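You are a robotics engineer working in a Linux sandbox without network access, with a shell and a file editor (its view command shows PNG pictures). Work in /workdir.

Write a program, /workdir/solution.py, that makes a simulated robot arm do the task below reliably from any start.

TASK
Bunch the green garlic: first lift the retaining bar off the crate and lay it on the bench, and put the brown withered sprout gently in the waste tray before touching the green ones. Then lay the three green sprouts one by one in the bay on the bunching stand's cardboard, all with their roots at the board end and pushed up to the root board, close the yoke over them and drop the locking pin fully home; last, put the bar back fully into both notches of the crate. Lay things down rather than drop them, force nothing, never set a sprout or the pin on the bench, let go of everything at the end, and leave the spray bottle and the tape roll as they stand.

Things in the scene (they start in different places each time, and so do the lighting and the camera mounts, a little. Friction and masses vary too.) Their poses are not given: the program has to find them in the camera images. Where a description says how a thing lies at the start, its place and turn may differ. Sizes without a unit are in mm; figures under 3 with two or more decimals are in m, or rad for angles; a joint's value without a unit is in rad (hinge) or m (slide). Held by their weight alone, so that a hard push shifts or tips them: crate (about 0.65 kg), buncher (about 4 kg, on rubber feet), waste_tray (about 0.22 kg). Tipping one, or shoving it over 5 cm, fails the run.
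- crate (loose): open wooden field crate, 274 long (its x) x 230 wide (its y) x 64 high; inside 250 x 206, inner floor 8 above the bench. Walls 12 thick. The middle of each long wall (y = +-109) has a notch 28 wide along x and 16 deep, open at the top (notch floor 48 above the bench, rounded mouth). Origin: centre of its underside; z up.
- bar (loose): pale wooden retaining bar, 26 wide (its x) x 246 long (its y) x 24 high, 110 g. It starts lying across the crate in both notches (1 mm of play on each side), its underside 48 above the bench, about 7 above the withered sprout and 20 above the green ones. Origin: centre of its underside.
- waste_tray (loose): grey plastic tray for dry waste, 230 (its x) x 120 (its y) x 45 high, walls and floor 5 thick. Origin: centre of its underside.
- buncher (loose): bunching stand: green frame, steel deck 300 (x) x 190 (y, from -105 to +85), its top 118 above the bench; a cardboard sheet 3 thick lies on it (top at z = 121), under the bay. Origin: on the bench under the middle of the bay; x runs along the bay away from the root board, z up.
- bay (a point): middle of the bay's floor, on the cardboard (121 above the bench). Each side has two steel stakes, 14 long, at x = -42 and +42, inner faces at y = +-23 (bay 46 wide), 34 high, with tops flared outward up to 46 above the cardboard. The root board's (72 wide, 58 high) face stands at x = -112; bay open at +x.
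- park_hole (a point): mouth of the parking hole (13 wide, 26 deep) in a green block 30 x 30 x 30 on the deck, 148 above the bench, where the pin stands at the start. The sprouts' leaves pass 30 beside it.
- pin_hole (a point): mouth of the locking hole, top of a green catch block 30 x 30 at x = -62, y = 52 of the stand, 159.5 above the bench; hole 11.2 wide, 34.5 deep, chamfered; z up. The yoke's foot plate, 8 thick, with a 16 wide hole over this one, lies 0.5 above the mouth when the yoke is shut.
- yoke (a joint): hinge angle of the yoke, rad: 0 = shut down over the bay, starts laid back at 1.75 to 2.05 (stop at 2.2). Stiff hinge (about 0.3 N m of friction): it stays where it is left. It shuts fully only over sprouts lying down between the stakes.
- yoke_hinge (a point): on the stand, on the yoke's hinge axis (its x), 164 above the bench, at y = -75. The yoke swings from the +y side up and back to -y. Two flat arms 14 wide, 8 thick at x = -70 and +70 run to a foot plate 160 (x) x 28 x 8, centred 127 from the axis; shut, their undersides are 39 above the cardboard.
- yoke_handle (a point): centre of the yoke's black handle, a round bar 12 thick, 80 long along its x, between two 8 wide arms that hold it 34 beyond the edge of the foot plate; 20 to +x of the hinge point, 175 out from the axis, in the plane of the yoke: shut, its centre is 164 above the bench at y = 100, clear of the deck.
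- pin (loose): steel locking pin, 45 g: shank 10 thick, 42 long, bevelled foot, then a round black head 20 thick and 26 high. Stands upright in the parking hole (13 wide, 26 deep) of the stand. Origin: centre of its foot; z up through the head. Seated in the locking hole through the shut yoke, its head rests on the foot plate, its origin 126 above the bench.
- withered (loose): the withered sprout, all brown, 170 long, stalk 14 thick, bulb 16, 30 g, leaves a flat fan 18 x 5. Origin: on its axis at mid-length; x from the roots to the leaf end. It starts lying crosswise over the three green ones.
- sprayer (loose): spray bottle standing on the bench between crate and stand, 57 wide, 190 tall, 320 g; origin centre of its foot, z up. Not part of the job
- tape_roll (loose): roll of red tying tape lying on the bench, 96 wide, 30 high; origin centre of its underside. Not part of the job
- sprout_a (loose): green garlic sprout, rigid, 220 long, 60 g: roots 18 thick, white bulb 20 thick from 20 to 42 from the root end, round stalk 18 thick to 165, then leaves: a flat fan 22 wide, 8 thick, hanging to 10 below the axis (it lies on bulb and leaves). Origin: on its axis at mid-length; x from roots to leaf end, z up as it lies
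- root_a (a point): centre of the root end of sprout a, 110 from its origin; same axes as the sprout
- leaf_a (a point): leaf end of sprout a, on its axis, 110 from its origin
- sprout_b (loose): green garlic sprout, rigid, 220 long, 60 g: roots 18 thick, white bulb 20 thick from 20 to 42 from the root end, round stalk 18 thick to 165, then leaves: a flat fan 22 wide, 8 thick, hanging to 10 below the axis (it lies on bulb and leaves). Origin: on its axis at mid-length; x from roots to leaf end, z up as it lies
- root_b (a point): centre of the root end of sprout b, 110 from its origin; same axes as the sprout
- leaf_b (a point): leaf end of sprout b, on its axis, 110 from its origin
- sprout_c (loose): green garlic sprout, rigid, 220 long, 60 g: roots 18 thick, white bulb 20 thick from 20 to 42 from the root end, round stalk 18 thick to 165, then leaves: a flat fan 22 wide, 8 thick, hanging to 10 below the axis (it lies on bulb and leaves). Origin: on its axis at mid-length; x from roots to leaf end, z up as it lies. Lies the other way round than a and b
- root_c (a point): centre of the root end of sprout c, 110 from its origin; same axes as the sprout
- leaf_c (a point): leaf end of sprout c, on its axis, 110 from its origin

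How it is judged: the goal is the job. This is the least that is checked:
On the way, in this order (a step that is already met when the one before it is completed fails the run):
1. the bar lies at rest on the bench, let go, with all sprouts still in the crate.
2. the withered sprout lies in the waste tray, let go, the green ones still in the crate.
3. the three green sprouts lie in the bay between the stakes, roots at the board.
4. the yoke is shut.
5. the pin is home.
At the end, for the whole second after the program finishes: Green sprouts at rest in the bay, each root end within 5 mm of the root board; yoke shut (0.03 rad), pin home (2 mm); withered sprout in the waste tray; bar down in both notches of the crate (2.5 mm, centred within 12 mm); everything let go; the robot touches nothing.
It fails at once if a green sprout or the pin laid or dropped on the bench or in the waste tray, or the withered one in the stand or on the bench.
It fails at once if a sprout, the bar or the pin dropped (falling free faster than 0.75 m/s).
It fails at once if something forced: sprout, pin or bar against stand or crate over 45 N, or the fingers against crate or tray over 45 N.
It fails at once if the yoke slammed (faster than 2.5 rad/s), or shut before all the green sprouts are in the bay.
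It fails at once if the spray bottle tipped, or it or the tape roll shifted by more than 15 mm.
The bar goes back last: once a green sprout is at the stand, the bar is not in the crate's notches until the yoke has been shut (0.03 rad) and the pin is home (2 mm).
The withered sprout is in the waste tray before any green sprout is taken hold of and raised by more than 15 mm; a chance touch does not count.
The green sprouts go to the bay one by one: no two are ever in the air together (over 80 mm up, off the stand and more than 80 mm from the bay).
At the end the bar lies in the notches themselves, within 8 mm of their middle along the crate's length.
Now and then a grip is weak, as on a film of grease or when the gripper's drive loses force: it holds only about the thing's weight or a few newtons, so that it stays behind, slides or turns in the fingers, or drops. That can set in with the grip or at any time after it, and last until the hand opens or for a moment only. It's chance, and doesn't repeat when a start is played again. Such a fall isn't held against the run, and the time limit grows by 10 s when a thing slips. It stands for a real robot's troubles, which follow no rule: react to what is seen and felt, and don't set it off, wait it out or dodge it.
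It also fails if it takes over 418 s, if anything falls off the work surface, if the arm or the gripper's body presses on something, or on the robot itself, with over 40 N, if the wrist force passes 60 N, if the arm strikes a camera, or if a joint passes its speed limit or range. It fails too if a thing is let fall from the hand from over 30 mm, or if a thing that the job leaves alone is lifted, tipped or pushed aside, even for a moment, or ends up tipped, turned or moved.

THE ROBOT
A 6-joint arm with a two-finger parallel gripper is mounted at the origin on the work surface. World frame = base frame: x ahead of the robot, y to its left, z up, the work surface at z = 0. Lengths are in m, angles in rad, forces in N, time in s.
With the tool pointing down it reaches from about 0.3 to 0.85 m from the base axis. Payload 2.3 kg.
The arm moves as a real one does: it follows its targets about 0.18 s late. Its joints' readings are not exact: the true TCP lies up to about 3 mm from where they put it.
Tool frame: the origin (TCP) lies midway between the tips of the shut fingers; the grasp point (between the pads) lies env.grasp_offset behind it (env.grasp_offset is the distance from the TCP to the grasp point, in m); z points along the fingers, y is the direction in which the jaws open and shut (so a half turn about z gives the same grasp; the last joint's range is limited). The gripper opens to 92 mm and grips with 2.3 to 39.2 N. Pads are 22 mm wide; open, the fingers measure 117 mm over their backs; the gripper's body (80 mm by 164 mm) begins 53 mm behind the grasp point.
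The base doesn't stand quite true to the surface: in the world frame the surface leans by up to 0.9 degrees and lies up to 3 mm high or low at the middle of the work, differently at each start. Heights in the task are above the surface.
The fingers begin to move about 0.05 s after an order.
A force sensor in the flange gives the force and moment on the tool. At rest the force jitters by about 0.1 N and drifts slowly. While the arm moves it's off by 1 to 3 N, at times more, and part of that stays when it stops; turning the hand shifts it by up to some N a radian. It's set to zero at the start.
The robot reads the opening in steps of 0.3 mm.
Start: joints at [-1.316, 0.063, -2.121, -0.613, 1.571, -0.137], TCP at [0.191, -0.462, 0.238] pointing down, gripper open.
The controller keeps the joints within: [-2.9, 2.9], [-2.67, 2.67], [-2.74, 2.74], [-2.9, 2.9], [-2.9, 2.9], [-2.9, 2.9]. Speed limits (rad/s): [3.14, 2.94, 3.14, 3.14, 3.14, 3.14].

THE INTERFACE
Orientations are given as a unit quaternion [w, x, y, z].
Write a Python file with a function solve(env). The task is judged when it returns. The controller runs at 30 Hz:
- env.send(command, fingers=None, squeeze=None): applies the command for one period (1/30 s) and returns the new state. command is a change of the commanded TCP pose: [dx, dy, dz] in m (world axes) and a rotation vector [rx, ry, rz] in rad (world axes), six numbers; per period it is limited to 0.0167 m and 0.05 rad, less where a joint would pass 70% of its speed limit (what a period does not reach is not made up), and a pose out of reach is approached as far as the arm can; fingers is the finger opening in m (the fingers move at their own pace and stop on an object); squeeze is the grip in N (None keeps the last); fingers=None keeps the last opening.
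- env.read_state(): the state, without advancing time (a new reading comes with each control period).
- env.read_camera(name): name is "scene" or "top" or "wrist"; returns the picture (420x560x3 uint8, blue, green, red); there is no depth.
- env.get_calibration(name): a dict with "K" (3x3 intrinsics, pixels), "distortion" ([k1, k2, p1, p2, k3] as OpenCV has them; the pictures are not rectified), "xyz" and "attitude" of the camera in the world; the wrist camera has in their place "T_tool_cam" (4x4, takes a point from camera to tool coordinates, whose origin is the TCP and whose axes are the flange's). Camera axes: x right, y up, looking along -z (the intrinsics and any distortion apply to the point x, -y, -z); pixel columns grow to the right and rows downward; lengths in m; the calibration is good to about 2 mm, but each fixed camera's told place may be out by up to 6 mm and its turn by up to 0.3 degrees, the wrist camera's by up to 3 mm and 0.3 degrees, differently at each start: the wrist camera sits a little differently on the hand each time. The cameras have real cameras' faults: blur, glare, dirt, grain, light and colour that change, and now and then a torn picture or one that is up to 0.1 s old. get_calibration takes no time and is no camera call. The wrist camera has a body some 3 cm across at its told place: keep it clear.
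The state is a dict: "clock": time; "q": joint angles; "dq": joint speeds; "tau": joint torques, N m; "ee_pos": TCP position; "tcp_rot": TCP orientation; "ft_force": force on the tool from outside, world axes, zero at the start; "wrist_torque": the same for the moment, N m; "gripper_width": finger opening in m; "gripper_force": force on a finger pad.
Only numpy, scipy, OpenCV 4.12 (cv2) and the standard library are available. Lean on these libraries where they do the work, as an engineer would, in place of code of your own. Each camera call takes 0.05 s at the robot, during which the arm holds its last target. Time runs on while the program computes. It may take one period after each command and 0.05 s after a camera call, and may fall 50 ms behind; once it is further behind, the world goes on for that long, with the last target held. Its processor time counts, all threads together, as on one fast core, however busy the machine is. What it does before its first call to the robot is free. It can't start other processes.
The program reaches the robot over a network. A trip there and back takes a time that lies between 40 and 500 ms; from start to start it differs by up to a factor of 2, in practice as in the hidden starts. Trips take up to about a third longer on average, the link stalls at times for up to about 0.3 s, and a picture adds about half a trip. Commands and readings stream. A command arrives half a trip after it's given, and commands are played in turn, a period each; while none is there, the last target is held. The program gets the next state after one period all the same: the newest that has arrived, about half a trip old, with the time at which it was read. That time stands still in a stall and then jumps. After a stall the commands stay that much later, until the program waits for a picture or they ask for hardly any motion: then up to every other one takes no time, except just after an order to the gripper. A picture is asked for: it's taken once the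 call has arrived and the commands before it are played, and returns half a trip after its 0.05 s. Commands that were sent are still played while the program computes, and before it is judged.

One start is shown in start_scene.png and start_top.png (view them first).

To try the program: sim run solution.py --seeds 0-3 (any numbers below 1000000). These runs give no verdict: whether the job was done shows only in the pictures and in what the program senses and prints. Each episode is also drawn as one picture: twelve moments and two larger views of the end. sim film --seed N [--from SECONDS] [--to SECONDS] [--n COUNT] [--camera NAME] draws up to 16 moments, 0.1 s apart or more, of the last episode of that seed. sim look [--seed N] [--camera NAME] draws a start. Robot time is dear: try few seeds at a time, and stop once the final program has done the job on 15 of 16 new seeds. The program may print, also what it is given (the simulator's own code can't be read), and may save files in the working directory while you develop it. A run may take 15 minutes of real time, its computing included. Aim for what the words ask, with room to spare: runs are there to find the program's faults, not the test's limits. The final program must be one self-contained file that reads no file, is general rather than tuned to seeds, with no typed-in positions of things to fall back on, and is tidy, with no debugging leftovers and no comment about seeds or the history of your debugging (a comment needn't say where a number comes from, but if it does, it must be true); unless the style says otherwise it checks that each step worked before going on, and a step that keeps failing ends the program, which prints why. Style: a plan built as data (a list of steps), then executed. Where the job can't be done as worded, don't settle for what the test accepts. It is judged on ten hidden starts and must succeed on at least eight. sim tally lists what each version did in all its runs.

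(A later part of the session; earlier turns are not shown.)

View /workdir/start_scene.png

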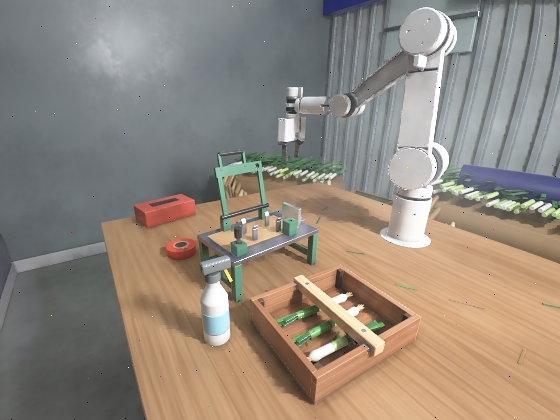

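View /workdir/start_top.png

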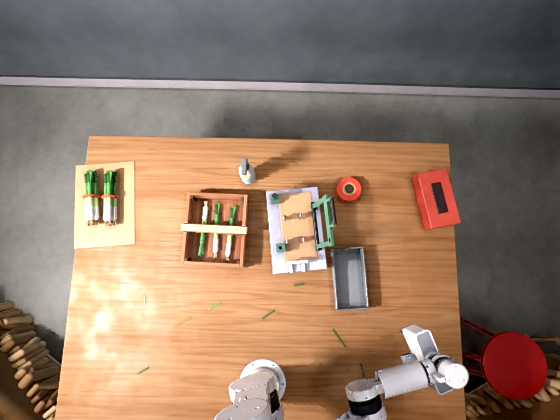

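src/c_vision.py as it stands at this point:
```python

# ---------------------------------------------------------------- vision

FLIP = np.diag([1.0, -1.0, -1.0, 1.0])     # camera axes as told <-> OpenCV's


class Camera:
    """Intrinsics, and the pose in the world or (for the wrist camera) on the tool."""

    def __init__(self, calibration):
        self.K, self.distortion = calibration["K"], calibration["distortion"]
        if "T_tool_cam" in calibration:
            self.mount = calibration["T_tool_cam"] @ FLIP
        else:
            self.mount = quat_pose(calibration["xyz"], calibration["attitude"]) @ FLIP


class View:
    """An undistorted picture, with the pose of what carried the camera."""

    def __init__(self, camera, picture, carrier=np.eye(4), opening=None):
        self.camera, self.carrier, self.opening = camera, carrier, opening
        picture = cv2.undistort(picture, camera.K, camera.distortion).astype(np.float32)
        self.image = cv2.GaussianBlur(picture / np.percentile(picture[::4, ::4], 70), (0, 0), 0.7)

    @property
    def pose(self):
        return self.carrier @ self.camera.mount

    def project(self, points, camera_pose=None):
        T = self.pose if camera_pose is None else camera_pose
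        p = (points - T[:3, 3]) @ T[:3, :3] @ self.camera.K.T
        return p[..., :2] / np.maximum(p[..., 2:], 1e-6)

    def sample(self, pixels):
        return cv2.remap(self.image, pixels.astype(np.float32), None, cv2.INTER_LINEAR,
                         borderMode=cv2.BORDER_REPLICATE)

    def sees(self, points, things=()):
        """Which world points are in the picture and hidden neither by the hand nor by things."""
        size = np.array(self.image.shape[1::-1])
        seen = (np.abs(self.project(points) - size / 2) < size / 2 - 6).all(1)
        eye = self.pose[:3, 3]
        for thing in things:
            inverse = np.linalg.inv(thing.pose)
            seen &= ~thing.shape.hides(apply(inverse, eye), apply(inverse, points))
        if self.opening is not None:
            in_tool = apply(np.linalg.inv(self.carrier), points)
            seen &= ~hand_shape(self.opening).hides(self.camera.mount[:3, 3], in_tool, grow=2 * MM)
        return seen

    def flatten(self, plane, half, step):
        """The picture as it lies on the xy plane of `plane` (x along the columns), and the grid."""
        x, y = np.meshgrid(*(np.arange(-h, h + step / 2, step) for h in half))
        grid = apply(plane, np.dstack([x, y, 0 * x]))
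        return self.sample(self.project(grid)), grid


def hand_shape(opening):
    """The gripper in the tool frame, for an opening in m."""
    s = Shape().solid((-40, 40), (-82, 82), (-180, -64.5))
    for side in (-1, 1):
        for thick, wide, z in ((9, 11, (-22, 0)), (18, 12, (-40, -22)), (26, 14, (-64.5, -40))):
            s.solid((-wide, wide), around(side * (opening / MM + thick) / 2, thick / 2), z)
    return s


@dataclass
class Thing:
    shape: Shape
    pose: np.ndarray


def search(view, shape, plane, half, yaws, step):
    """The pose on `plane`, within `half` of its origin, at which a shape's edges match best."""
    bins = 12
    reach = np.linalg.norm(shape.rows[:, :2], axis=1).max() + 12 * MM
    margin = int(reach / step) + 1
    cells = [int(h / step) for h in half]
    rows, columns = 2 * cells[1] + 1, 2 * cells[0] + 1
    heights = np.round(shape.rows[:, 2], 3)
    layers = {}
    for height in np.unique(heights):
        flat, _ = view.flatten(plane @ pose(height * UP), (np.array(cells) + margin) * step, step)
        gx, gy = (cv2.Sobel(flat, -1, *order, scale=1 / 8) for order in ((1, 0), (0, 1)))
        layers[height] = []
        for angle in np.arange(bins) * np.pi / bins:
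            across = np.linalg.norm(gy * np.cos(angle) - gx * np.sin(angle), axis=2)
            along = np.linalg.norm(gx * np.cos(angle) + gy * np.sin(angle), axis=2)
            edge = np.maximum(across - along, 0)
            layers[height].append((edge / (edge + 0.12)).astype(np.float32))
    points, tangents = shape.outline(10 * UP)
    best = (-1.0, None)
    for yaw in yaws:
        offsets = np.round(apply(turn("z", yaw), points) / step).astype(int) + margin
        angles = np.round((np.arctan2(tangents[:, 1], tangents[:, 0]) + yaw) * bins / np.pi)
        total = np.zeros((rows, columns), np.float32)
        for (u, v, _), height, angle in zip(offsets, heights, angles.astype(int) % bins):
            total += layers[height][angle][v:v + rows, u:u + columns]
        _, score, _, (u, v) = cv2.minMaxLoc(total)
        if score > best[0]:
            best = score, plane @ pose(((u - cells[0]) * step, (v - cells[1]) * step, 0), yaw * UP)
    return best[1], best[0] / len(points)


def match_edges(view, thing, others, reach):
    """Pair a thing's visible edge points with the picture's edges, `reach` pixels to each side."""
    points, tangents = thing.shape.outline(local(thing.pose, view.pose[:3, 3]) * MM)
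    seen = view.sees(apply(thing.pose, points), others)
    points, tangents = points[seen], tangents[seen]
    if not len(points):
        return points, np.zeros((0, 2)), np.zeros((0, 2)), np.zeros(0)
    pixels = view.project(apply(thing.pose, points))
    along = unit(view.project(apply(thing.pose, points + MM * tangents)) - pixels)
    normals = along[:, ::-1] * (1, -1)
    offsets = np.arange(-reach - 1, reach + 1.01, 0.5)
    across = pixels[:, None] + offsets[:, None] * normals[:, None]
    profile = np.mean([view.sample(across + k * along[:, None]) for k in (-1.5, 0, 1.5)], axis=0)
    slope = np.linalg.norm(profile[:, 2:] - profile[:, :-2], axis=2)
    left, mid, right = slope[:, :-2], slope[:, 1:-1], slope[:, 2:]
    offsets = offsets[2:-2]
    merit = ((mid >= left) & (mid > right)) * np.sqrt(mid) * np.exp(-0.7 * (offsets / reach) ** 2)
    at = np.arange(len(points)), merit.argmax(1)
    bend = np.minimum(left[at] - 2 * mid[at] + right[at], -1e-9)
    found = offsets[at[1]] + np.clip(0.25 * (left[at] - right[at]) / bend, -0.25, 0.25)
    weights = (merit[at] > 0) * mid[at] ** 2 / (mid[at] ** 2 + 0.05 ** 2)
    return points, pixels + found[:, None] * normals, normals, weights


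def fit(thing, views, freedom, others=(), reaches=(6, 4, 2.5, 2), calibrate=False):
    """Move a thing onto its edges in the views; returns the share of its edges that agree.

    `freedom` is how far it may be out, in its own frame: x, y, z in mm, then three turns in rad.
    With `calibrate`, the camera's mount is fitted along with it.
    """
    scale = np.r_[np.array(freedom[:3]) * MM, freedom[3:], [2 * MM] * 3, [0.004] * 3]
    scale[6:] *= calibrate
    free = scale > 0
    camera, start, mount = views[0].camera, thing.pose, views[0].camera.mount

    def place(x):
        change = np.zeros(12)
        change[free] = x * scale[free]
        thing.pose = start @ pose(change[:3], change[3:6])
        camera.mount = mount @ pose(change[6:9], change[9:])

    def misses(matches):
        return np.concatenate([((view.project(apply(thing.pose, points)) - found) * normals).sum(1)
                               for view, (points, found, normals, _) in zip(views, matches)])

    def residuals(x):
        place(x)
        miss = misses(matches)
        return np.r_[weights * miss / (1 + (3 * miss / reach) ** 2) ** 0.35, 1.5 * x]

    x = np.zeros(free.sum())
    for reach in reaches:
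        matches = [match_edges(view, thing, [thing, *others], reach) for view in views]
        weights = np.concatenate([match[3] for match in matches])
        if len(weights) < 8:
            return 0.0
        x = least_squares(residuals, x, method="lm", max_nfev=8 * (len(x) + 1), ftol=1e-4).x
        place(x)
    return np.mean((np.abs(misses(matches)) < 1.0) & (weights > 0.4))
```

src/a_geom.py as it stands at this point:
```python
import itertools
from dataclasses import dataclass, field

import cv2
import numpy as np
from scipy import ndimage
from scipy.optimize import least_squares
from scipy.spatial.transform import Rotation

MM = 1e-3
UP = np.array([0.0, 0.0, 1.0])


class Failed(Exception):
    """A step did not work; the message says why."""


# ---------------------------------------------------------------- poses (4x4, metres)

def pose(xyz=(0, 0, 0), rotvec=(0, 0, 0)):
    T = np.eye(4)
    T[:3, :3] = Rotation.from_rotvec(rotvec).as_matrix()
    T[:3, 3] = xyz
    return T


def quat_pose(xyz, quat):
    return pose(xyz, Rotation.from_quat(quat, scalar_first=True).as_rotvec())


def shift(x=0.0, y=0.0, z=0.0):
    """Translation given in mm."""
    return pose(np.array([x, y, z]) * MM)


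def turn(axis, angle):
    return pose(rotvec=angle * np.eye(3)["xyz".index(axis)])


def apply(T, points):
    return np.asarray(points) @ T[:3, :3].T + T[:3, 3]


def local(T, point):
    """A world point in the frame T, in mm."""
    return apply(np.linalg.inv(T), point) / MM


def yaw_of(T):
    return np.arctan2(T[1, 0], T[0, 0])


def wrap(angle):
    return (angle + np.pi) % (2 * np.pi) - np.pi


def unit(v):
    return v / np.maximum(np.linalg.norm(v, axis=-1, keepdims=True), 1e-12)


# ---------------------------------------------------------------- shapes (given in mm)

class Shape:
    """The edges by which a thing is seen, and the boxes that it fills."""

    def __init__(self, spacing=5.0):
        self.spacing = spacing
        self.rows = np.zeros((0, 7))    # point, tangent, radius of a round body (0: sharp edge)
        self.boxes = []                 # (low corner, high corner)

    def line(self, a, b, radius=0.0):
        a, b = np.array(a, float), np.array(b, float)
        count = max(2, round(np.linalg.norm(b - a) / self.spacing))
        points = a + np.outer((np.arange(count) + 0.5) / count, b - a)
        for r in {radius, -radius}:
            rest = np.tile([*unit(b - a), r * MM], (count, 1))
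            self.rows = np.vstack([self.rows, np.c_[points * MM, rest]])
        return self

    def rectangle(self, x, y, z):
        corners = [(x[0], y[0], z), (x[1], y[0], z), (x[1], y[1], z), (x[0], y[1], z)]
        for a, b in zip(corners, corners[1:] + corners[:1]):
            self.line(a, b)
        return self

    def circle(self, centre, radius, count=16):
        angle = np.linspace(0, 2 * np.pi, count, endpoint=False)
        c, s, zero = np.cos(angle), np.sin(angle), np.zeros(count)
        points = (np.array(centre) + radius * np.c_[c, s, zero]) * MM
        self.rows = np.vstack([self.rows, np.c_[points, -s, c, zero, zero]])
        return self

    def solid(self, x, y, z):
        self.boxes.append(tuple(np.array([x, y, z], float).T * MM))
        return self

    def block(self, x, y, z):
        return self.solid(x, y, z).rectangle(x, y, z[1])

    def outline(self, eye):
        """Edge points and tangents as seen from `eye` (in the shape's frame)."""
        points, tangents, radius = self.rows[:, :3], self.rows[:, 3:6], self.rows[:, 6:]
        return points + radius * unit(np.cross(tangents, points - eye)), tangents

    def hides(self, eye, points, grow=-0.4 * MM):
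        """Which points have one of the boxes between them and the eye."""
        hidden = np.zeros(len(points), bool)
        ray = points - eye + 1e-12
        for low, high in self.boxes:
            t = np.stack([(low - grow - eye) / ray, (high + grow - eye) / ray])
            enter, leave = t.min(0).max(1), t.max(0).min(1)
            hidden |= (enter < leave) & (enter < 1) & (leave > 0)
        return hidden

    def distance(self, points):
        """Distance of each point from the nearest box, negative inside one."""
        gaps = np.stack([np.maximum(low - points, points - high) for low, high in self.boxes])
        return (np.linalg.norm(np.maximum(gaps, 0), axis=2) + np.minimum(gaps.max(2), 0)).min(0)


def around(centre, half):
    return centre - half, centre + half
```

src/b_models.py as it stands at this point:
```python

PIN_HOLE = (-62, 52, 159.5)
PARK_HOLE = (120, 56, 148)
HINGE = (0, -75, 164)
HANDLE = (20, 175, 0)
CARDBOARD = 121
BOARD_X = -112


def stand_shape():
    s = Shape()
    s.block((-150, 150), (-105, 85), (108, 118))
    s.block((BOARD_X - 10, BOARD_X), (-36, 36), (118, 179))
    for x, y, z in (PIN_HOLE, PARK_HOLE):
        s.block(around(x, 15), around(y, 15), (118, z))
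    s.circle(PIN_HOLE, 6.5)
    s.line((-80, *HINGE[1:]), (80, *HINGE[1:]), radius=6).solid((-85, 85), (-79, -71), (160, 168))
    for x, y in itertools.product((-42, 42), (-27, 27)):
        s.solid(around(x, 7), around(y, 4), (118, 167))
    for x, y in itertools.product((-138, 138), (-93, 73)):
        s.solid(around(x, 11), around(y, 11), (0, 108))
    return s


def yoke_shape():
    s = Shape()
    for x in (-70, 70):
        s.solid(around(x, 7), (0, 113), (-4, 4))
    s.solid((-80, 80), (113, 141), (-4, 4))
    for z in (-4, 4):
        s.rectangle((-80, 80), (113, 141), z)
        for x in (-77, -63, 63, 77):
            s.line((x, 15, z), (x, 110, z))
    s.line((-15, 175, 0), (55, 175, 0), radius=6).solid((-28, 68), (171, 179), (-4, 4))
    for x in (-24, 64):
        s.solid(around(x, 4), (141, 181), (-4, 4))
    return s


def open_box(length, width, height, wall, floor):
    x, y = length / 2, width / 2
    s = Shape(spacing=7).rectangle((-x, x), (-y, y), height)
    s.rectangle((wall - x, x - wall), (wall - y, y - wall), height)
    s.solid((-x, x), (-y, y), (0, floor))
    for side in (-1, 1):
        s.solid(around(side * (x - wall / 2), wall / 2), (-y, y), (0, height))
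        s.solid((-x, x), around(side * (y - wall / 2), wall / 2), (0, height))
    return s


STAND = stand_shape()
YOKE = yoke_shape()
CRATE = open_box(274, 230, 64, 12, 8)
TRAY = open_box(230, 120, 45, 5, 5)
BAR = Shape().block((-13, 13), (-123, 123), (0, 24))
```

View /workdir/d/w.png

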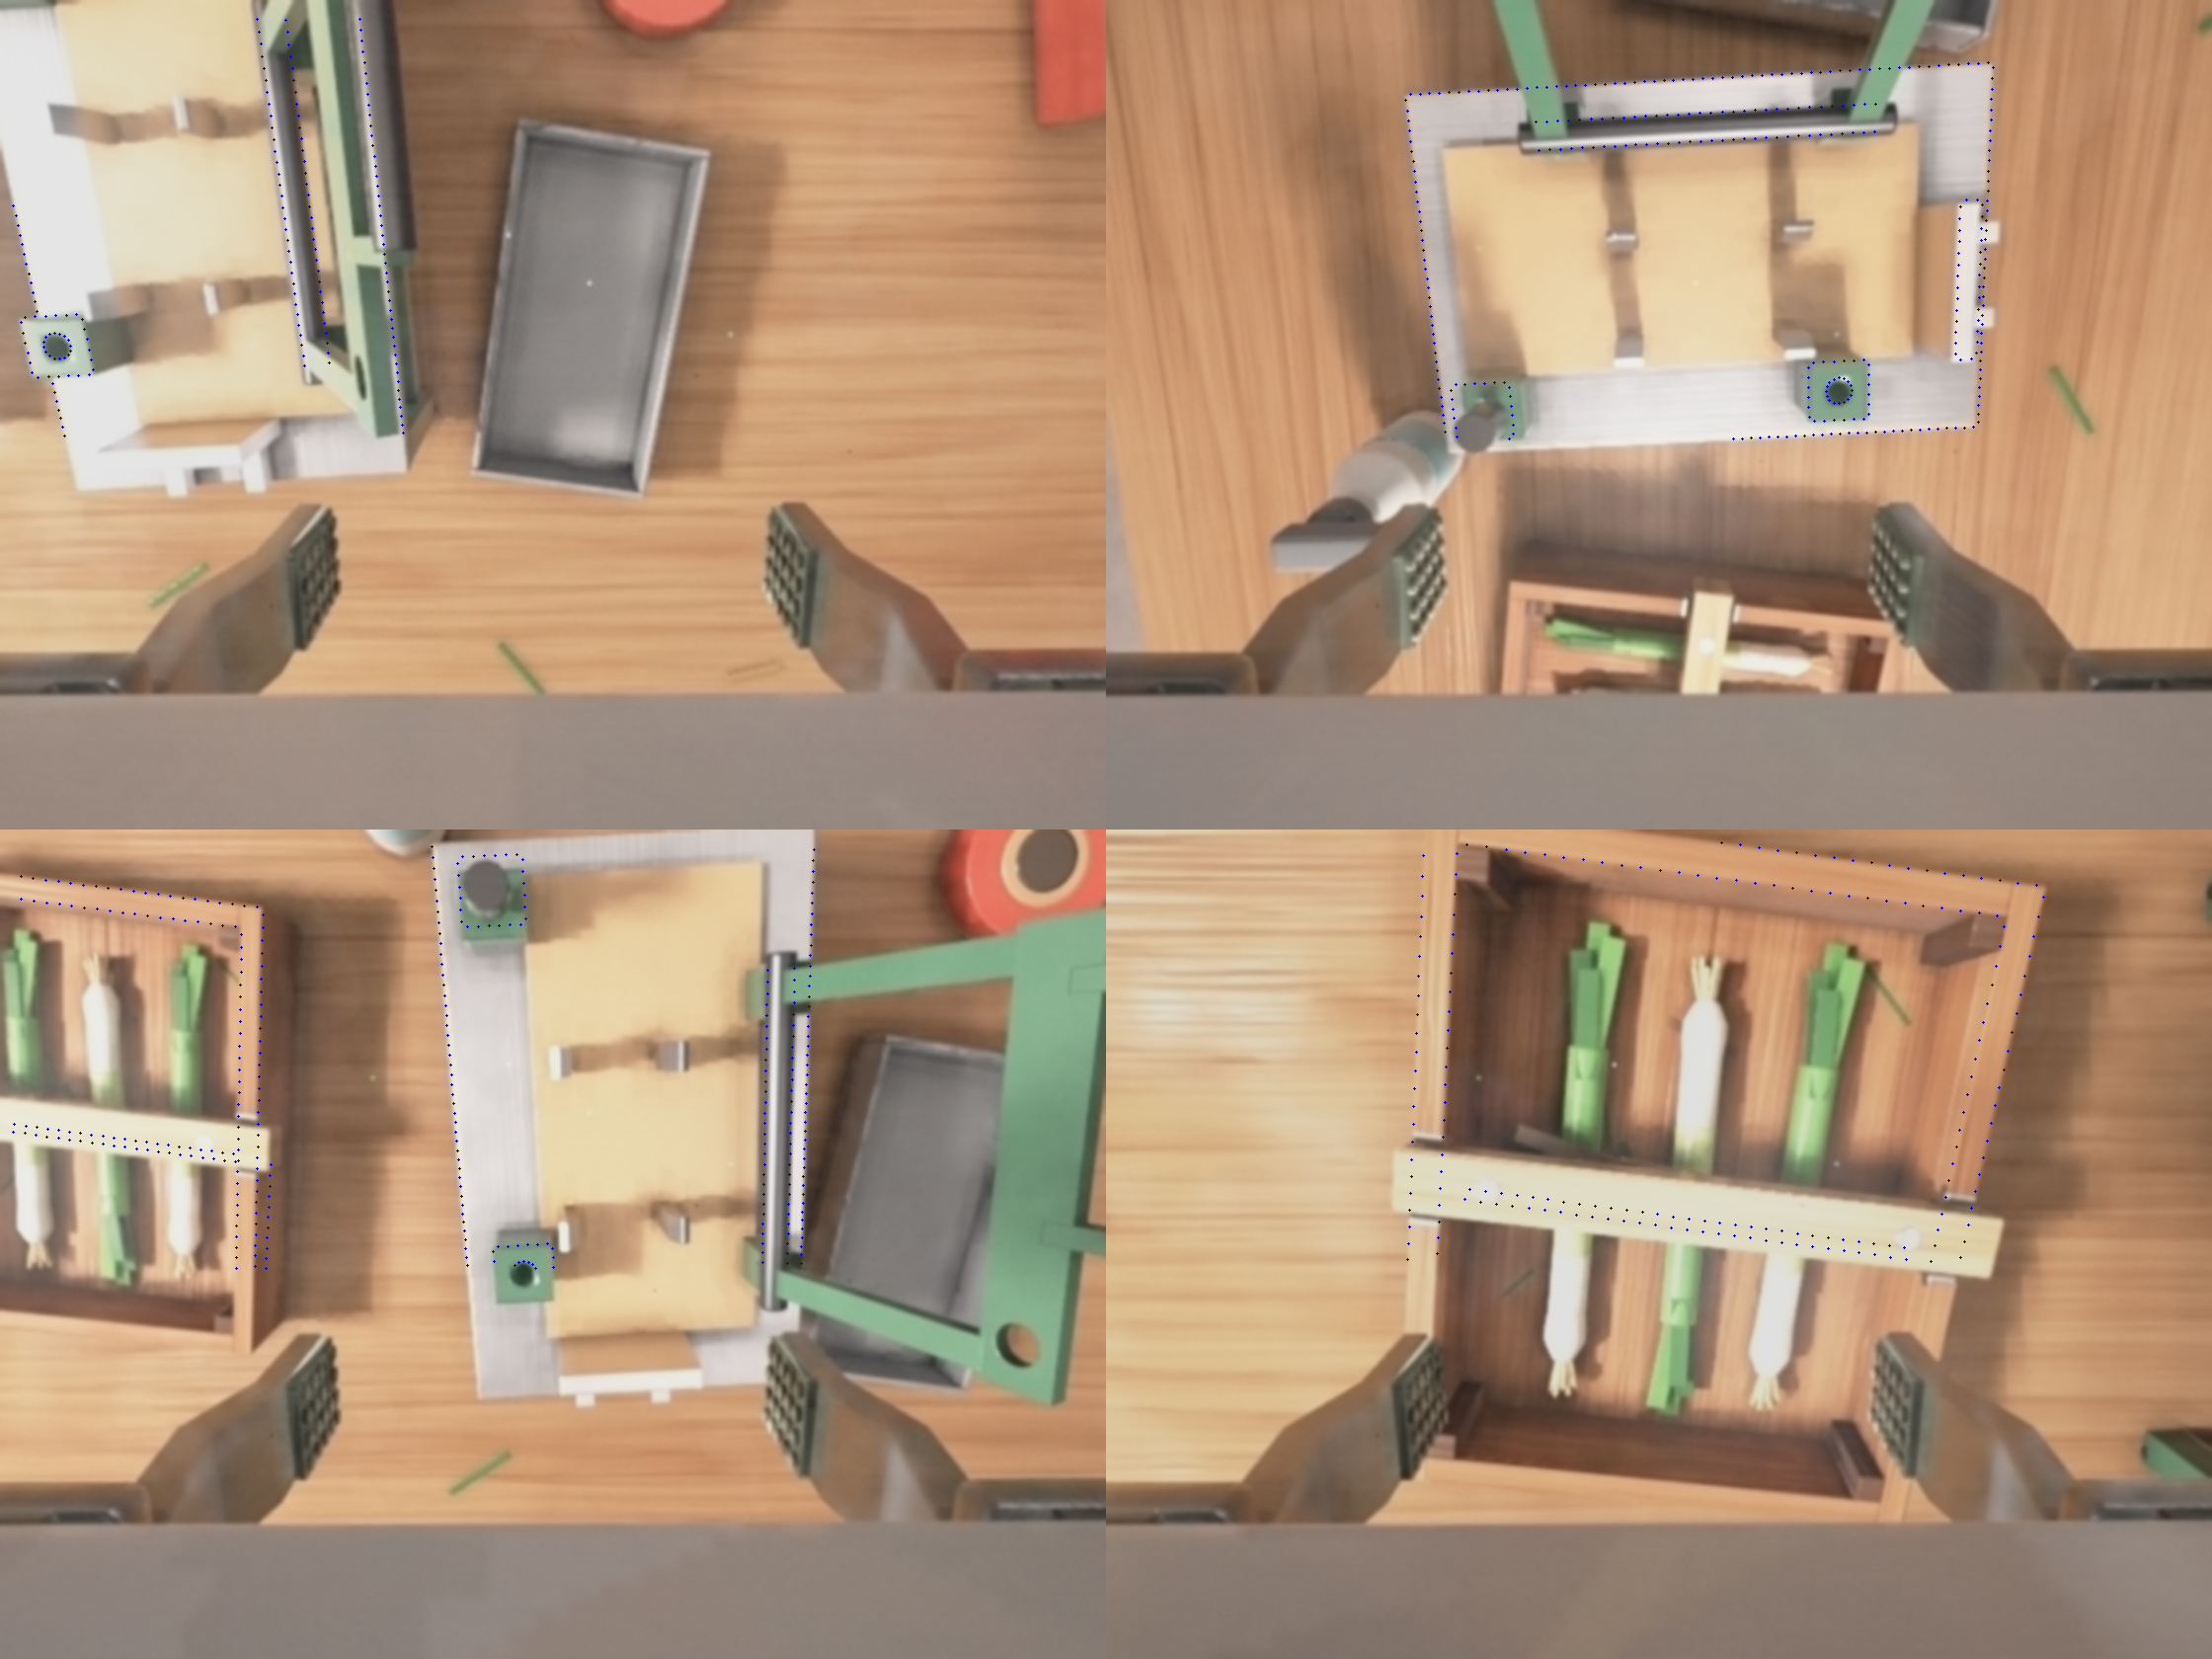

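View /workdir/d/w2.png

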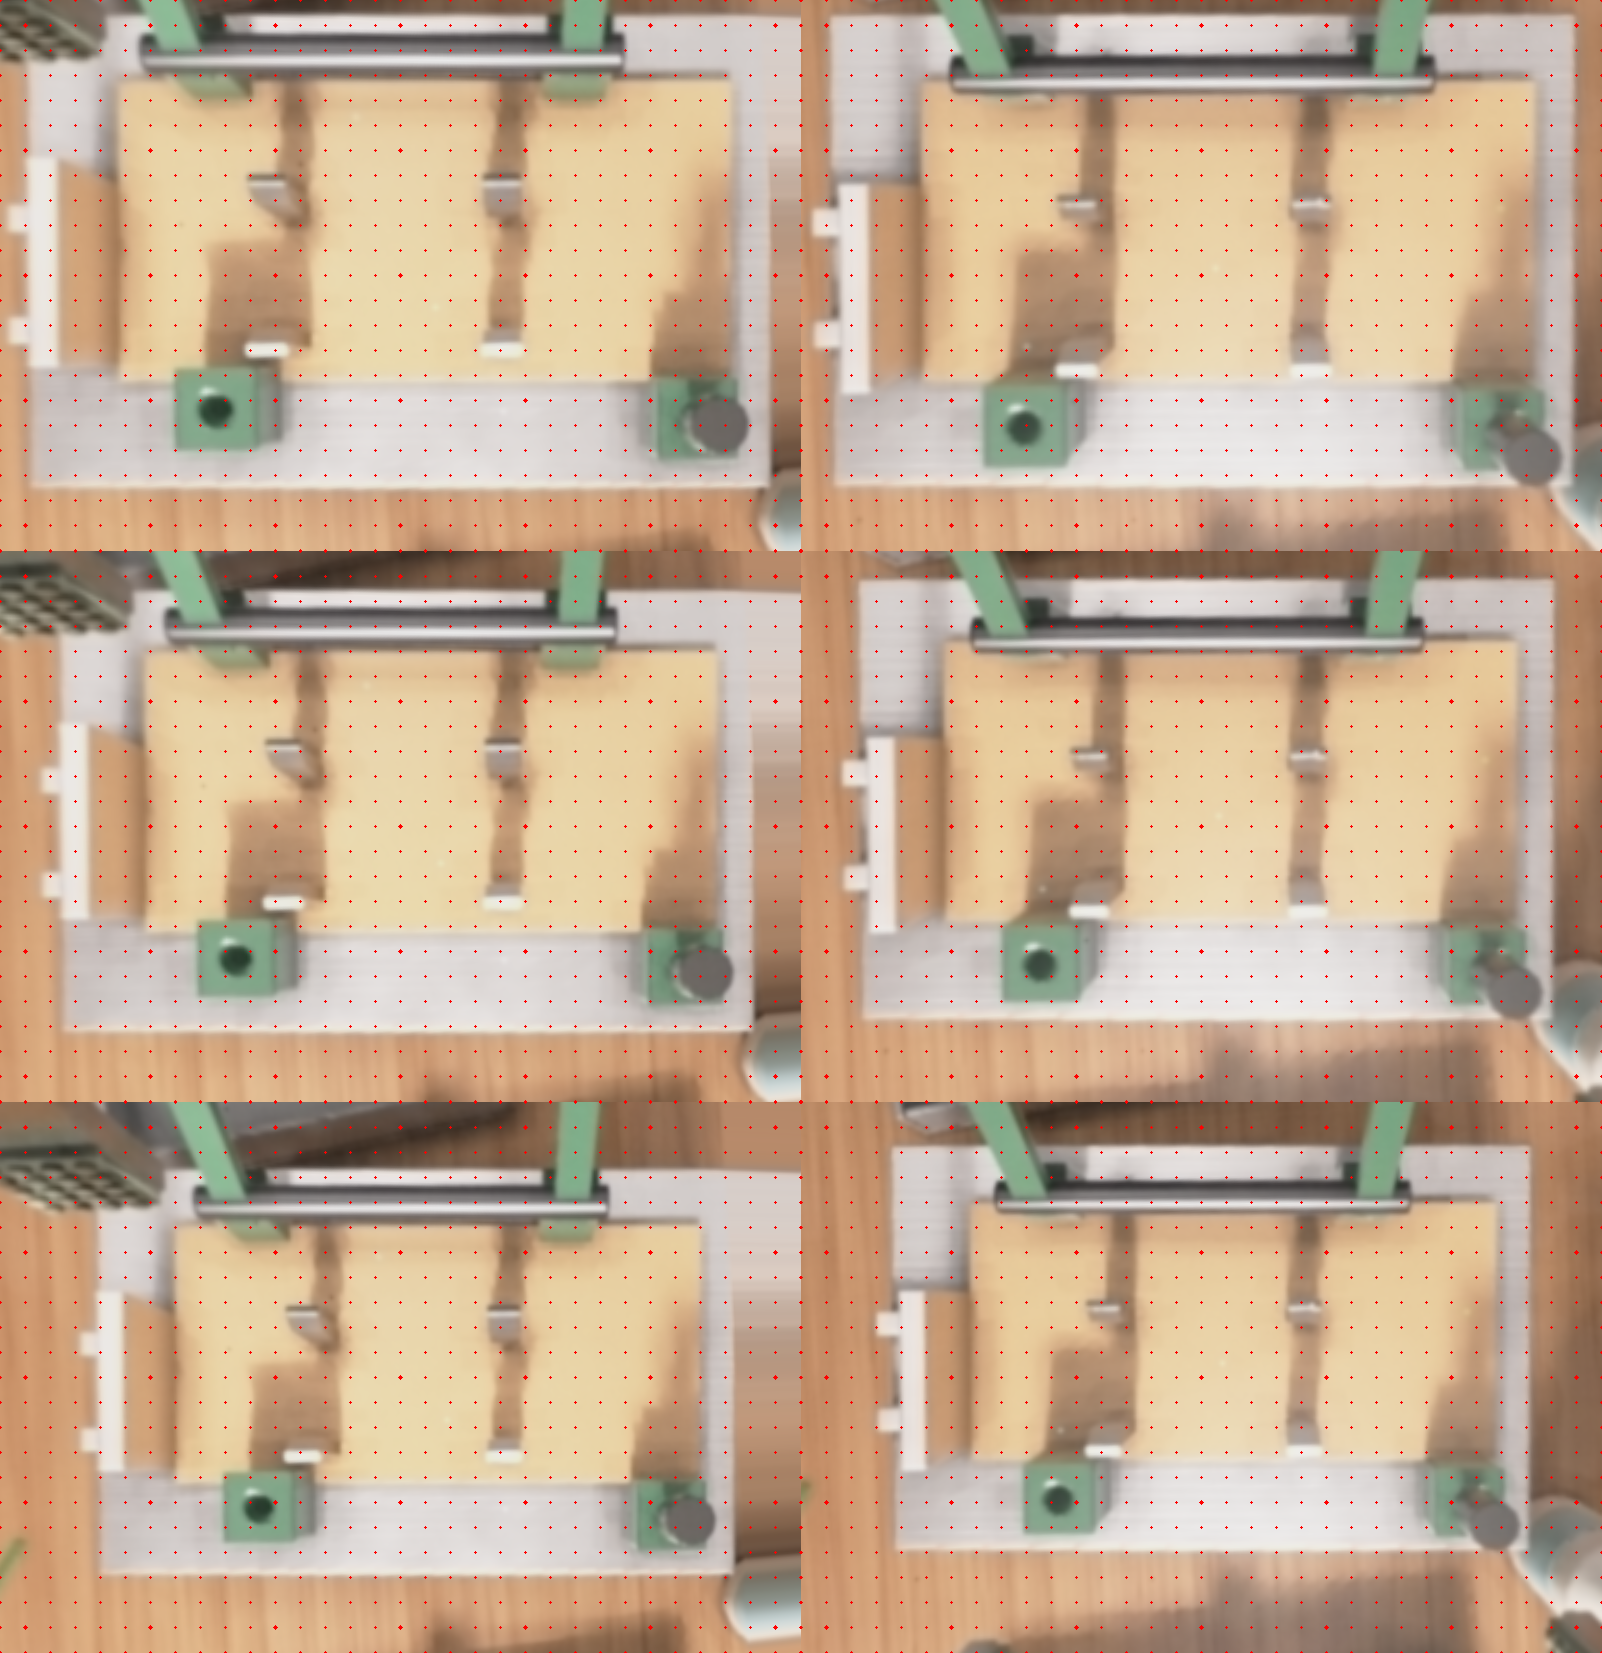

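```bash
cd /workdir; python3 - <<'E'
import re
s=open('src/c_vision.py').read()
s=s.replace('''            seen &= ~hand_shape(self.opening).hides(self.camera.mount[:3, 3], in_tool, grow=2 * MM)
''','''            seen &= ~finger_shape(self.opening).hides(self.camera.mount[:3, 3], in_tool, grow=MM)
            seen &= self.project(points)[:, 1] < HAND_ROW
''')
a=s.index('def hand_shape'); b=s.index('@dataclass')
s=s[:a]+s[b:]
s=s.replace('''OpenCV's
''','''OpenCV's
HAND_ROW = 322                             # below this row the wrist camera sees only the hand
''')
s=s.replace('def search(view, shape, plane, half, yaws, step):','def search(view, shape, plane, half, yaws, step, taken=()):')
s=s.replace('''        flat, _ = view.flatten(plane @ pose(height * UP), (np.array(cells) + margin) * step, step)
''','''        flat, _ = view.flatten(plane @ pose(height * UP), (np.array(cells) + margin) * step, step)
''')
s=s.replace('''    points, tangents = shape.outline(10 * UP)
''','''    grid = view.flatten(plane, np.array(cells) * step, step)[1].reshape(-1, 3)
    vacant = np.ones(len(grid), bool)
    for thing in taken:
        in_thing = apply(np.linalg.inv(thing.pose), grid)
        vacant &= ~thing.shape.covers(in_thing, 30 * MM)
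    points, tangents = shape.outline(10 * UP)
''')
s=s.replace("cv2.minMaxLoc(total)","cv2.minMaxLoc(total * vacant.reshape(rows, columns))")
open('src/c_vision.py','w').write(s)
s=open('src/a_geom.py').read()
s=s.replace('''    def distance(self''','''    def covers(self, points, margin=0.0):
        """Which points lie within the shape's ground plan."""
        corners = np.reshape(self.boxes, (-1, 3))[:, :2]
        return ((points[:, :2] > corners.min(0) - margin)
                & (points[:, :2] < corners.max(0) + margin)).all(1)

    def distance(self''')
open('src/a_geom.py','w').write(s)
s=open('src/b_models.py').read()
s=s.replace("(120, 56, 148)","(115, 57, 148)")
s=s.replace('''STAND = stand''','''def finger_shape(opening):
    """The fingers in the tool frame, for an opening in m."""
    s = Shape()
    for side in (-1, 1):
        for thick, wide, z in ((9, 11, (-22, 0)), (18, 12, (-40, -22)), (26, 14, (-64.5, -40))):
            s.solid((-wide, wide), around(side * (opening / MM + thick) / 2, thick / 2), z)
    return s


STAND = stand''')
open('src/b_models.py','w').write(s)
E
cat > src/d_robot.py <<'E'

# ---------------------------------------------------------------- the arm

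RATE = 30
DOWN = turn("x", np.pi)         # the tool pointing down, its x along the parent frame's x
WRIST_OFFSET = 0.068            # the tool lies this far beside the plane of the arm
WRIST_RANGE = 2.84


class Slipped(Failed):
    """The thing in the hand has been lost."""


def wrist_angle(T):
    """The last joint's angle for a tool pose that points roughly down."""
    return wrap(base_angle(T) - yaw_of(T))


def base_angle(T):
    x, y = T[:2, 3]
    return np.arctan2(y, x) - np.arcsin(WRIST_OFFSET / max(np.hypot(x, y), 0.1))


def raised(T, height):
    """The same pose at another world height."""
    return pose((height - T[2, 3]) * UP) @ T


class Robot:
    def __init__(self, env):
        self.env = env
        self.cameras = {name: Camera(env.get_calibration(name)) for name in ("scene", "top", "wrist")}
        self.state = env.read_state()
        self.history = [self.state]
        self.target = self.pose
        self.held_width = None      # the opening at which the fingers hold a thing, if they do

    @property
    def pose(self):
        return quat_pose(self.state["ee_pos"], self.state["tcp_rot"])

    def recent(self, key, count=4):
        return np.array([state[key] for state in self.history[-count:]])

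    @property
    def force(self):
        return self.recent("ft_force").mean(0)

    @property
    def width(self):
        return self.state["gripper_width"]

    def step(self, target=None, **gripper):
        """One control period."""
        target = self.target if target is None else target
        spin = Rotation.from_matrix(target[:3, :3] @ self.target[:3, :3].T).as_rotvec()
        self.state = self.env.send(np.r_[target[:3, 3] - self.target[:3, 3], spin], **gripper)
        self.target = target
        if self.state["clock"] > self.history[-1]["clock"]:
            self.history = self.history[-30:] + [self.state]
        if self.held_width is not None and self.width < self.held_width / 2:
            self.held_width = None
            raise Slipped("it slipped out of the fingers")

    def path(self, goal, speed, spin=1.0):
        """Poses, one a period, on a straight line to the goal, the wrist staying within its range."""
        start = self.target
        yaws = [base_angle(T) - wrist_angle(T) for T in (start, goal)]
        tilts = [Rotation.from_matrix((turn("z", -yaw) @ T @ DOWN)[:3, :3]).as_rotvec()
                 for yaw, T in zip(yaws, (start, goal))]
        length = np.linalg.norm(goal[:3, 3] - start[:3, 3])
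        angle = abs(yaws[1] - yaws[0]) + np.linalg.norm(tilts[1] - tilts[0])
        cruise = max(length / speed, angle / spin, 1 / RATE)
        ramp = min(0.45, cruise) if speed > 0.03 else 1 / RATE
        window = np.hanning(int(ramp * RATE) + 3)[1:-1]
        progress = np.cumsum(np.convolve(np.ones(int(np.ceil(cruise * RATE))), window))
        for u in progress / progress[-1]:
            def blend(a, b):
                return a + u * (b - a)
            yield (pose(blend(start[:3, 3], goal[:3, 3]), blend(*yaws) * UP)
                   @ pose(rotvec=blend(*tilts)) @ DOWN)

    def move(self, goal, speed=0.25):
        for target in self.path(goal, speed):
            self.step(target)

    def settle(self, free=True):
        """Wait until all that was sent has been played and the arm stands still."""
        for count in range(4 * RATE):
            self.step()
            places, angles = self.recent("ee_pos", 6), self.recent("q", 6)
            still = np.ptp(places, axis=0).max() < 0.15 * MM and np.ptp(angles, axis=0).max() < 0.001
            near = np.linalg.norm(places[-1] - self.target[:3, 3]) < 1.5 * MM
            if still and count >= (self.lag if near else 2 * self.lag):
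                break
        if free:
            self.target = self.pose

    lag = 15

    def grip(self, opening, squeeze=None):
        """Move the fingers and wait until they have stopped."""
        self.step(fingers=opening, squeeze=squeeze)
        for count in range(3 * RATE):
            self.step()
            arrived = abs(self.width - opening) < 0.7 * MM
            if np.ptp(self.recent("gripper_width", 5)) < 0.4 * MM and (arrived or count > 1.6 * self.lag):
                break

    def look(self, name="wrist", shots=1):
        """A view from the arm at rest."""
        picture = np.median([self.env.read_camera(name) for _ in range(shots)], axis=0)
        self.step()
        if name == "wrist":
            return View(self.cameras[name], picture, self.pose, self.width)
        return View(self.cameras[name], picture)
E
cat > wrap.py <<'E'

import pickle as _pk, os as _os, traceback as _tb, zlib as _z
_solve=solve
class _Env:
    def __init__(s,e): s.e=e; s.log=[]; s.views=[]; s.grasp_offset=e.grasp_offset
    def get_calibration(s,n): return s.e.get_calibration(n)
    def read_state(s): return s.e.read_state()
    def read_camera(s,n): return s.e.read_camera(n)
    def send(s,c,**k):
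        st=s.e.send(c,**k); s.log.append((np.array(c),k,st)); return st
def solve(env):
    e=_Env(env); old=View.__init__; rec=[]
    def init(self,camera,picture,carrier=np.eye(4),opening=None):
        old(self,camera,picture,carrier,opening)
        rec.append(dict(t=e.log[-1][2]['clock'] if e.log else 0,pic=np.asarray(picture).astype(np.uint8),carrier=carrier,opening=opening,mount=camera.mount.copy(),fx=camera.K[0,0]))
    View.__init__=init
    cal={n:env.get_calibration(n) for n in ('scene','top','wrist')}
    globals()['NOTES']=[]
    try: _solve(e)
    except Exception: print(_tb.format_exc())
    finally:
        View.__init__=old
        fin={n:env.read_camera(n) for n in ('scene','top','wrist')}
        key='%04d'%(_z.crc32(cal['top']['xyz'].tobytes())%10000)
        name='d/r_%s_%d.pkl'%(key,len([f for f in _os.listdir('d') if f.startswith('r_'+key)]))
        print('LOG',name)
        _pk.dump(dict(cal=cal,log=e.log,views=rec,fin=fin,notes=NOTES),open(name,'wb'))
E
cat > exp1.py <<'E'

def show(T): return np.r_[T[:3,3]*1000,Rotation.from_matrix(T[:3,:3]).as_euler('xyz',True)].round(2)
def solve(env):
    np.set_printoptions(suppress=True,linewidth=150)
    r=Robot(env); top=r.look('top',3); r.look('scene',2)
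    th=[]
    for s,ys in ((STAND,np.arange(-np.pi,np.pi,.05)),(CRATE,np.arange(-1.57,1.57,.05)),(TRAY,np.arange(-1.57,1.57,.05))):
        T,sc=search(top,s,shift(550,0,0),(.25,.45),ys,.004,th); t=Thing(s,T)
        print(round(sc,2),fit(t,[top],(10,10,0,0,0,.05),th,reaches=(3,2)),show(t.pose)); th.append(t)
    st,cr,tr=th
    def at(T):
        r.move(T); r.settle(); return r.look()
    r.move(raised(r.target,.39))
    vt=at(tr.pose@shift(-20,0,390)@DOWN)
    V=[at(st.pose@shift(0,-10,390)@turn('z',-1.57)@DOWN)]
    r.move(st.pose@shift(-20,40,390)@DOWN)
    V.append(at(st.pose@shift(-50,30,270)@DOWN))
    V.append(at(st.pose@shift(20,30,270)@DOWN))
    V.append(at(st.pose@shift(20,30,270)@turn('z',1.57)@DOWN))
    m0=r.cameras['wrist'].mount
    print(fit(st,V,(10,10,3,.01,.01,.03),reaches=(12,8,6,4,2.5,2),calibrate=True),show(st.pose),show(np.linalg.inv(m0)@r.cameras['wrist'].mount))
    r.step(fingers=0.0)
    at(st.pose@shift(0,10,230)@DOWN)
    at(st.pose@shift(0,10,128)@DOWN)
    f0=r.force
    for i in range(14):
        r.move(shift(z=-1)@r.target,.01); r.settle(False)
        print(round(r.state['clock'],1),local(st.pose,r.target[:3,3]).round(2),local(st.pose,r.pose[:3,3]).round(2),(r.force-f0).round(1))
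        if r.force[2]-f0[2]>10: break
    r.move(st.pose@shift(0,10,260)@DOWN)
    r.step(fingers=.05)
    V=[at(cr.pose@shift(-25,0,260)@DOWN)]
    V.append(at(cr.pose@shift(0,0,220)@turn('z',1.57)@DOWN))
    print(fit(cr,V,(10,10,3,.01,.01,.03),reaches=(9,6,4,2.5,2)),show(cr.pose))
    bar=Thing(BAR,cr.pose@shift(z=48))
    print(fit(bar,V,(2,5,1,0,0,.01),reaches=(6,4,2.5,2)),show(np.linalg.inv(cr.pose)@bar.pose))
    G=turn('z',1.57)@DOWN
    at(bar.pose@shift(z=6)@G); f0=r.force
    r.grip(0,25); print(r.width,r.state['gripper_force'],r.force-f0)
    at(bar.pose@shift(z=70)@G); print(r.width,r.state['gripper_force'],r.force-f0)
    spot=cr.pose@shift(-215,30,0)
    r.move(spot@shift(z=118)@G); at(spot@shift(z=14)@G); f0=r.force
    for i in range(14):
        r.move(shift(z=-1)@r.target,.01); r.settle(False)
        print(round(r.state['clock'],1),local(spot,r.target[:3,3]).round(2),local(spot,r.pose[:3,3]).round(2),(r.force-f0).round(1))
        if r.force[2]-f0[2]>5: break
    r.grip(.06)
    at(spot@shift(z=200)@G)
    at(cr.pose@shift(0,0,200)@turn('z',1.57)@DOWN)
    at(cr.pose@shift(-20,0,200)@DOWN)
E
cat src/[abcd]_*.py exp1.py wrap.py > run.py; sim run run.py --seeds 7-9
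```

```text
seed 7: ran (65.93 s, 0.94 s of it while the program computed)
  peaks (forces smoothed over 0.04 s; joint_speed as a share of its limit): {'wrist_N': 23.79, 'joint_speed': 0.42}
  printed:
    0.56 0.9297752808988764 [ 557.38 -103.16    0.      0.      0.      4.48]
    0.46 0.7372262773722628 [560.52 230.66   0.     0.     0.    -3.58]
    0.47 0.7061855670103093 [ 514.74 -386.88    0.      0.      0.     -4.32]
    0.7327852004110997 [ 560.42 -100.58   -0.29    1.29   -0.52    4.28] [ 0.8  -0.33 -0.22  0.21 -0.02  0.03]
    25.0 [  0.44   9.7  128.27] [ -0.16   9.98 126.8 ] [0.1 0.2 0.3]
    25.7 [  0.43   9.68 127.27] [ -0.1    9.94 125.92] [-0.  -0.2  1.7]
    26.9 [  0.42   9.65 126.27] [ -0.17   9.94 124.81] [-0.2  0.3  0.9]
    27.7 [  0.41   9.63 125.27] [ -0.14   9.87 123.91] [-0.1  0.1  0.5]
    28.9 [  0.4    9.61 124.27] [ -0.2    9.86 122.81] [0.1 0.1 1. ]
    29.6 [  0.39   9.59 123.27] [  0.19   9.71 122.63] [-5.4  1.6  8.1]
    30.3 [  0.38   9.56 122.27] [  0.31   9.67 122.52] [-15.2   3.7  18.9]
    0.5892351274787535 [564.24 231.71   4.95   0.55  -0.1   -3.93]
    0.8536585365853658 [-0.38 -0.05 46.93  0.    0.    0.13]
    0.025854 24.98020201921463 [-0.35689492 -0.30423558  0.32990044]
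    0.025854 24.97773975133896 [-0.35632178 -0.20976931 -2.35728736]
    47.4 [ 0.05  0.02 13.22] [ 0.03  0.01 13.05] [0.3 0.2 0.8]
    48.1 [ 0.05  0.01 12.22] [ 0.03 -0.   12.1 ] [-0.2  0.5  1. ]
    48.8 [ 0.05  0.   11.22] [ 0.01 -0.02 11.07] [0.2 0.6 1.2]
    49.5 [ 0.05 -0.01 10.22] [ 0.01 -0.03 10.08] [0.6 0.4 1. ]
    50.3 [ 0.04 -0.02  9.22] [ 0.02 -0.04  9.08] [ 0.3 -0.5  0.9]
    51.0 [ 0.04 -0.03  8.22] [ 0.01 -0.05  8.08] [-0.1 -0.1  1. ]
    51.7 [ 0.04 -0.04  7.22] [ 0.01 -0.06  7.07] [0.4 0.3 1.1]
    52.4 [ 0.04 -0.04  6.22] [ 0.01 -0.07  6.08] [-0.1  0.1  1. ]
    53.1 [ 0.04 -0.05  5.22] [ 0.01 -0.07  5.08] [0.  0.2 0.4]
    53.8 [ 0.04 -0.06  4.22] [ 0.   -0.09  4.08] [-0.6  0.1  1.1]
    54.5 [ 0.03 -0.07  3.22] [0.32 0.11 3.48] [-1.  -0.8  5.1]
    LOG d/r_2895_0.pkl
seed 8: ran (68.98 s, 0.96 s of it while the program computed)
  peaks (forces smoothed over 0.04 s; joint_speed as a share of its limit): {'wrist_N': 19.31, 'joint_speed': 0.43}
  printed:
    0.67 0.9353932584269663 [ 558.42 -142.84    0.      0.      0.     -1.92]
    0.52 0.9416058394160584 [516.58 278.29   0.     0.     0.     3.75]
    0.55 0.7577319587628866 [ 390.29 -405.1     0.      0.      0.     -3.82]
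    0.7433264887063655 [ 560.47 -137.68   -0.86    1.4     0.06   -2.03] [ 1.3  -0.41 -0.51  0.17 -0.09 -0.17]
    26.9 [  0.47   9.73 128.24] [ -0.12   9.96 126.81] [ 0.7  0.1 -0.1]
    27.8 [  0.47   9.71 127.24] [ -0.07   9.92 125.93] [ 0.4 -0.1  0.1]
    29.0 [  0.47   9.68 126.24] [ -0.12   9.91 124.82] [-0.3 -0.1  0.3]
    29.8 [  0.47   9.66 125.24] [ -0.08   9.87 123.91] [ 0.  -0.8  0.1]
    30.5 [  0.47   9.63 124.24] [  0.01   9.83 123.07] [-2.2  0.4  3.5]
    31.2 [  0.47   9.61 123.24] [  0.15   9.79 122.93] [-11.3   3.   14. ]
    0.7647058823529411 [519.16 280.96   0.74  -0.04   0.11   3.73]
    0.961352657004831 [ 0.02 -1.97 46.71  0.    0.   -0.  ]
    0.025854 24.998103976249695 [-0.11363162 -0.06058768  0.41592006]
    0.025854 24.996147751808167 [ 0.13371776  0.83563491 -0.79097158]
    49.7 [ 0.03  0.19 13.23] [-0.05  0.14 13.03] [0.2 0.6 0. ]
    50.5 [ 0.03  0.19 12.23] [-0.03  0.16 12.1 ] [-0.   0.4  0.3]
    51.2 [ 0.04  0.19 11.23] [-0.05  0.14 11.05] [-0.  -0.3 -0.1]
    52.0 [ 0.04  0.2  10.23] [-0.04  0.15 10.08] [ 0.3 -0.   0.7]
    52.8 [0.04 0.2  9.23] [-0.04  0.15  9.07] [0.2 0.2 1.1]
    53.6 [0.04 0.2  8.23] [-0.03  0.16  8.08] [0.8 0.2 0.5]
    54.4 [0.04 0.2  7.23] [-0.03  0.15  7.07] [ 0.8 -0.2  0.6]
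    55.2 [0.05 0.2  6.23] [-0.03  0.15  6.07] [ 0.5 -0.1  1.1]
    56.0 [0.05 0.2  5.23] [-0.05  0.17  5.07] [0.2 0.2 0.8]
    56.7 [0.05 0.2  4.23] [0.51 0.51 4.79] [-1.5 -1.6  8.6]
    LOG d/r_3020_0.pkl
seed 9: ran (69.1 s, 0.94 s of it while the program computed)
  peaks (forces smoothed over 0.04 s; joint_speed as a share of its limit): {'wrist_N': 25.1, 'joint_speed': 0.44}
  printed:
    0.46 0.9157303370786517 [551.75 -80.72   0.     0.     0.     5.78]
    0.41 0.7627737226277372 [541.12 282.34   0.     0.     0.     3.49]
    0.43 0.711340206185567 [ 447.96 -357.5     0.      0.      0.     -7.44]
    0.7492260061919505 [547.25 -86.98  -0.25  -0.15   0.51   5.65] [-0.54 -0.34 -0.21 -0.02 -0.1  -0.09]
    24.9 [  0.41   9.77 128.1 ] [ -0.11   9.98 126.79] [0.3 0.5 0.9]
    25.7 [  0.42   9.77 127.1 ] [ -0.1    9.98 125.83] [ 0.1 -0.   0.6]
    26.5 [  0.43   9.78 126.1 ] [ -0.09   9.98 124.81] [-0.1  0.5  0.7]
    27.2 [  0.44   9.78 125.1 ] [ -0.09   9.99 123.81] [-0.6  0.5  1.3]
    28.0 [  0.45   9.78 124.1 ] [ -0.08   9.99 122.81] [-0.1  0.2  0.4]
    28.7 [  0.46   9.79 123.1 ] [  0.21   9.88 122.45] [-5.6  2.   8.2]
    29.4 [  0.46   9.79 122.1 ] [  0.32   9.84 122.36] [-15.4   4.2  19.4]
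    0.6649350649350649 [537.08 279.2   -0.82  -0.17   0.3    3.64]
    0.34782608695652173 [ 1.31  1.38 47.78 -0.    0.    0.01]
    0.025854 2.487182468175888 [0.01239301 0.24375209 0.38565441]
    0.000556 0.0 [-0.59538194  0.28605361 -0.32586196]
    47.3 [ 0.02  0.22 13.22] [-0.09  0.16 13.02] [0.5 0.4 0.6]
    48.1 [ 0.02  0.23 12.22] [-0.02  0.2  12.09] [0.1 0.3 0.1]
    48.8 [ 0.03  0.23 11.22] [-0.06  0.18 11.05] [-0.4  0.2 -0.2]
    49.6 [ 0.03  0.23 10.22] [-0.03  0.19 10.08] [-0.9  0.3 -0.3]
    50.4 [0.04 0.23 9.22] [-0.04  0.19  9.07] [-0.9  0.2  0.2]
    51.1 [0.04 0.24 8.22] [-0.03  0.19  8.07] [-0.3  0.2 -0.5]
    51.9 [0.05 0.24 7.22] [-0.03  0.19  7.06] [-0.8  0.4 -0.1]
    52.6 [0.05 0.24 6.22] [-0.02  0.2   6.07] [-0.3  0.4 -0.3]
    53.3 [0.06 0.25 5.22] [-0.02  0.2   5.06] [ 0.   0.1 -0.8]
    54.1 [0.06 0.25 4.22] [-0.    0.18  4.06] [-0.2  0.4 -0.2]
    54.8 [0.07 0.25 3.22] [0.01 0.18 3.07] [-0.2  0.1  0.1]
    55.5 [0.07 0.25 2.22] [0.01 0.19 2.07] [0.4 0.2 0. ]
    56.3 [0.08 0.26 1.22] [0.02 0.19 1.07] [ 0.1  0.5 -0.2]
    57.0 [0.08 0.26 0.22] [0.08 0.23 0.2 ] [-2.8 -1.9  4.4]
    LOG d/r_9059_0.pkl
seed 7 drawn, picture: /workdir/pics/film_5_7.png
seed 8 drawn, picture: /workdir/pics/film_5_8.png
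seed 9 drawn, picture: /workdir/pics/film_5_9.png
3 run
```

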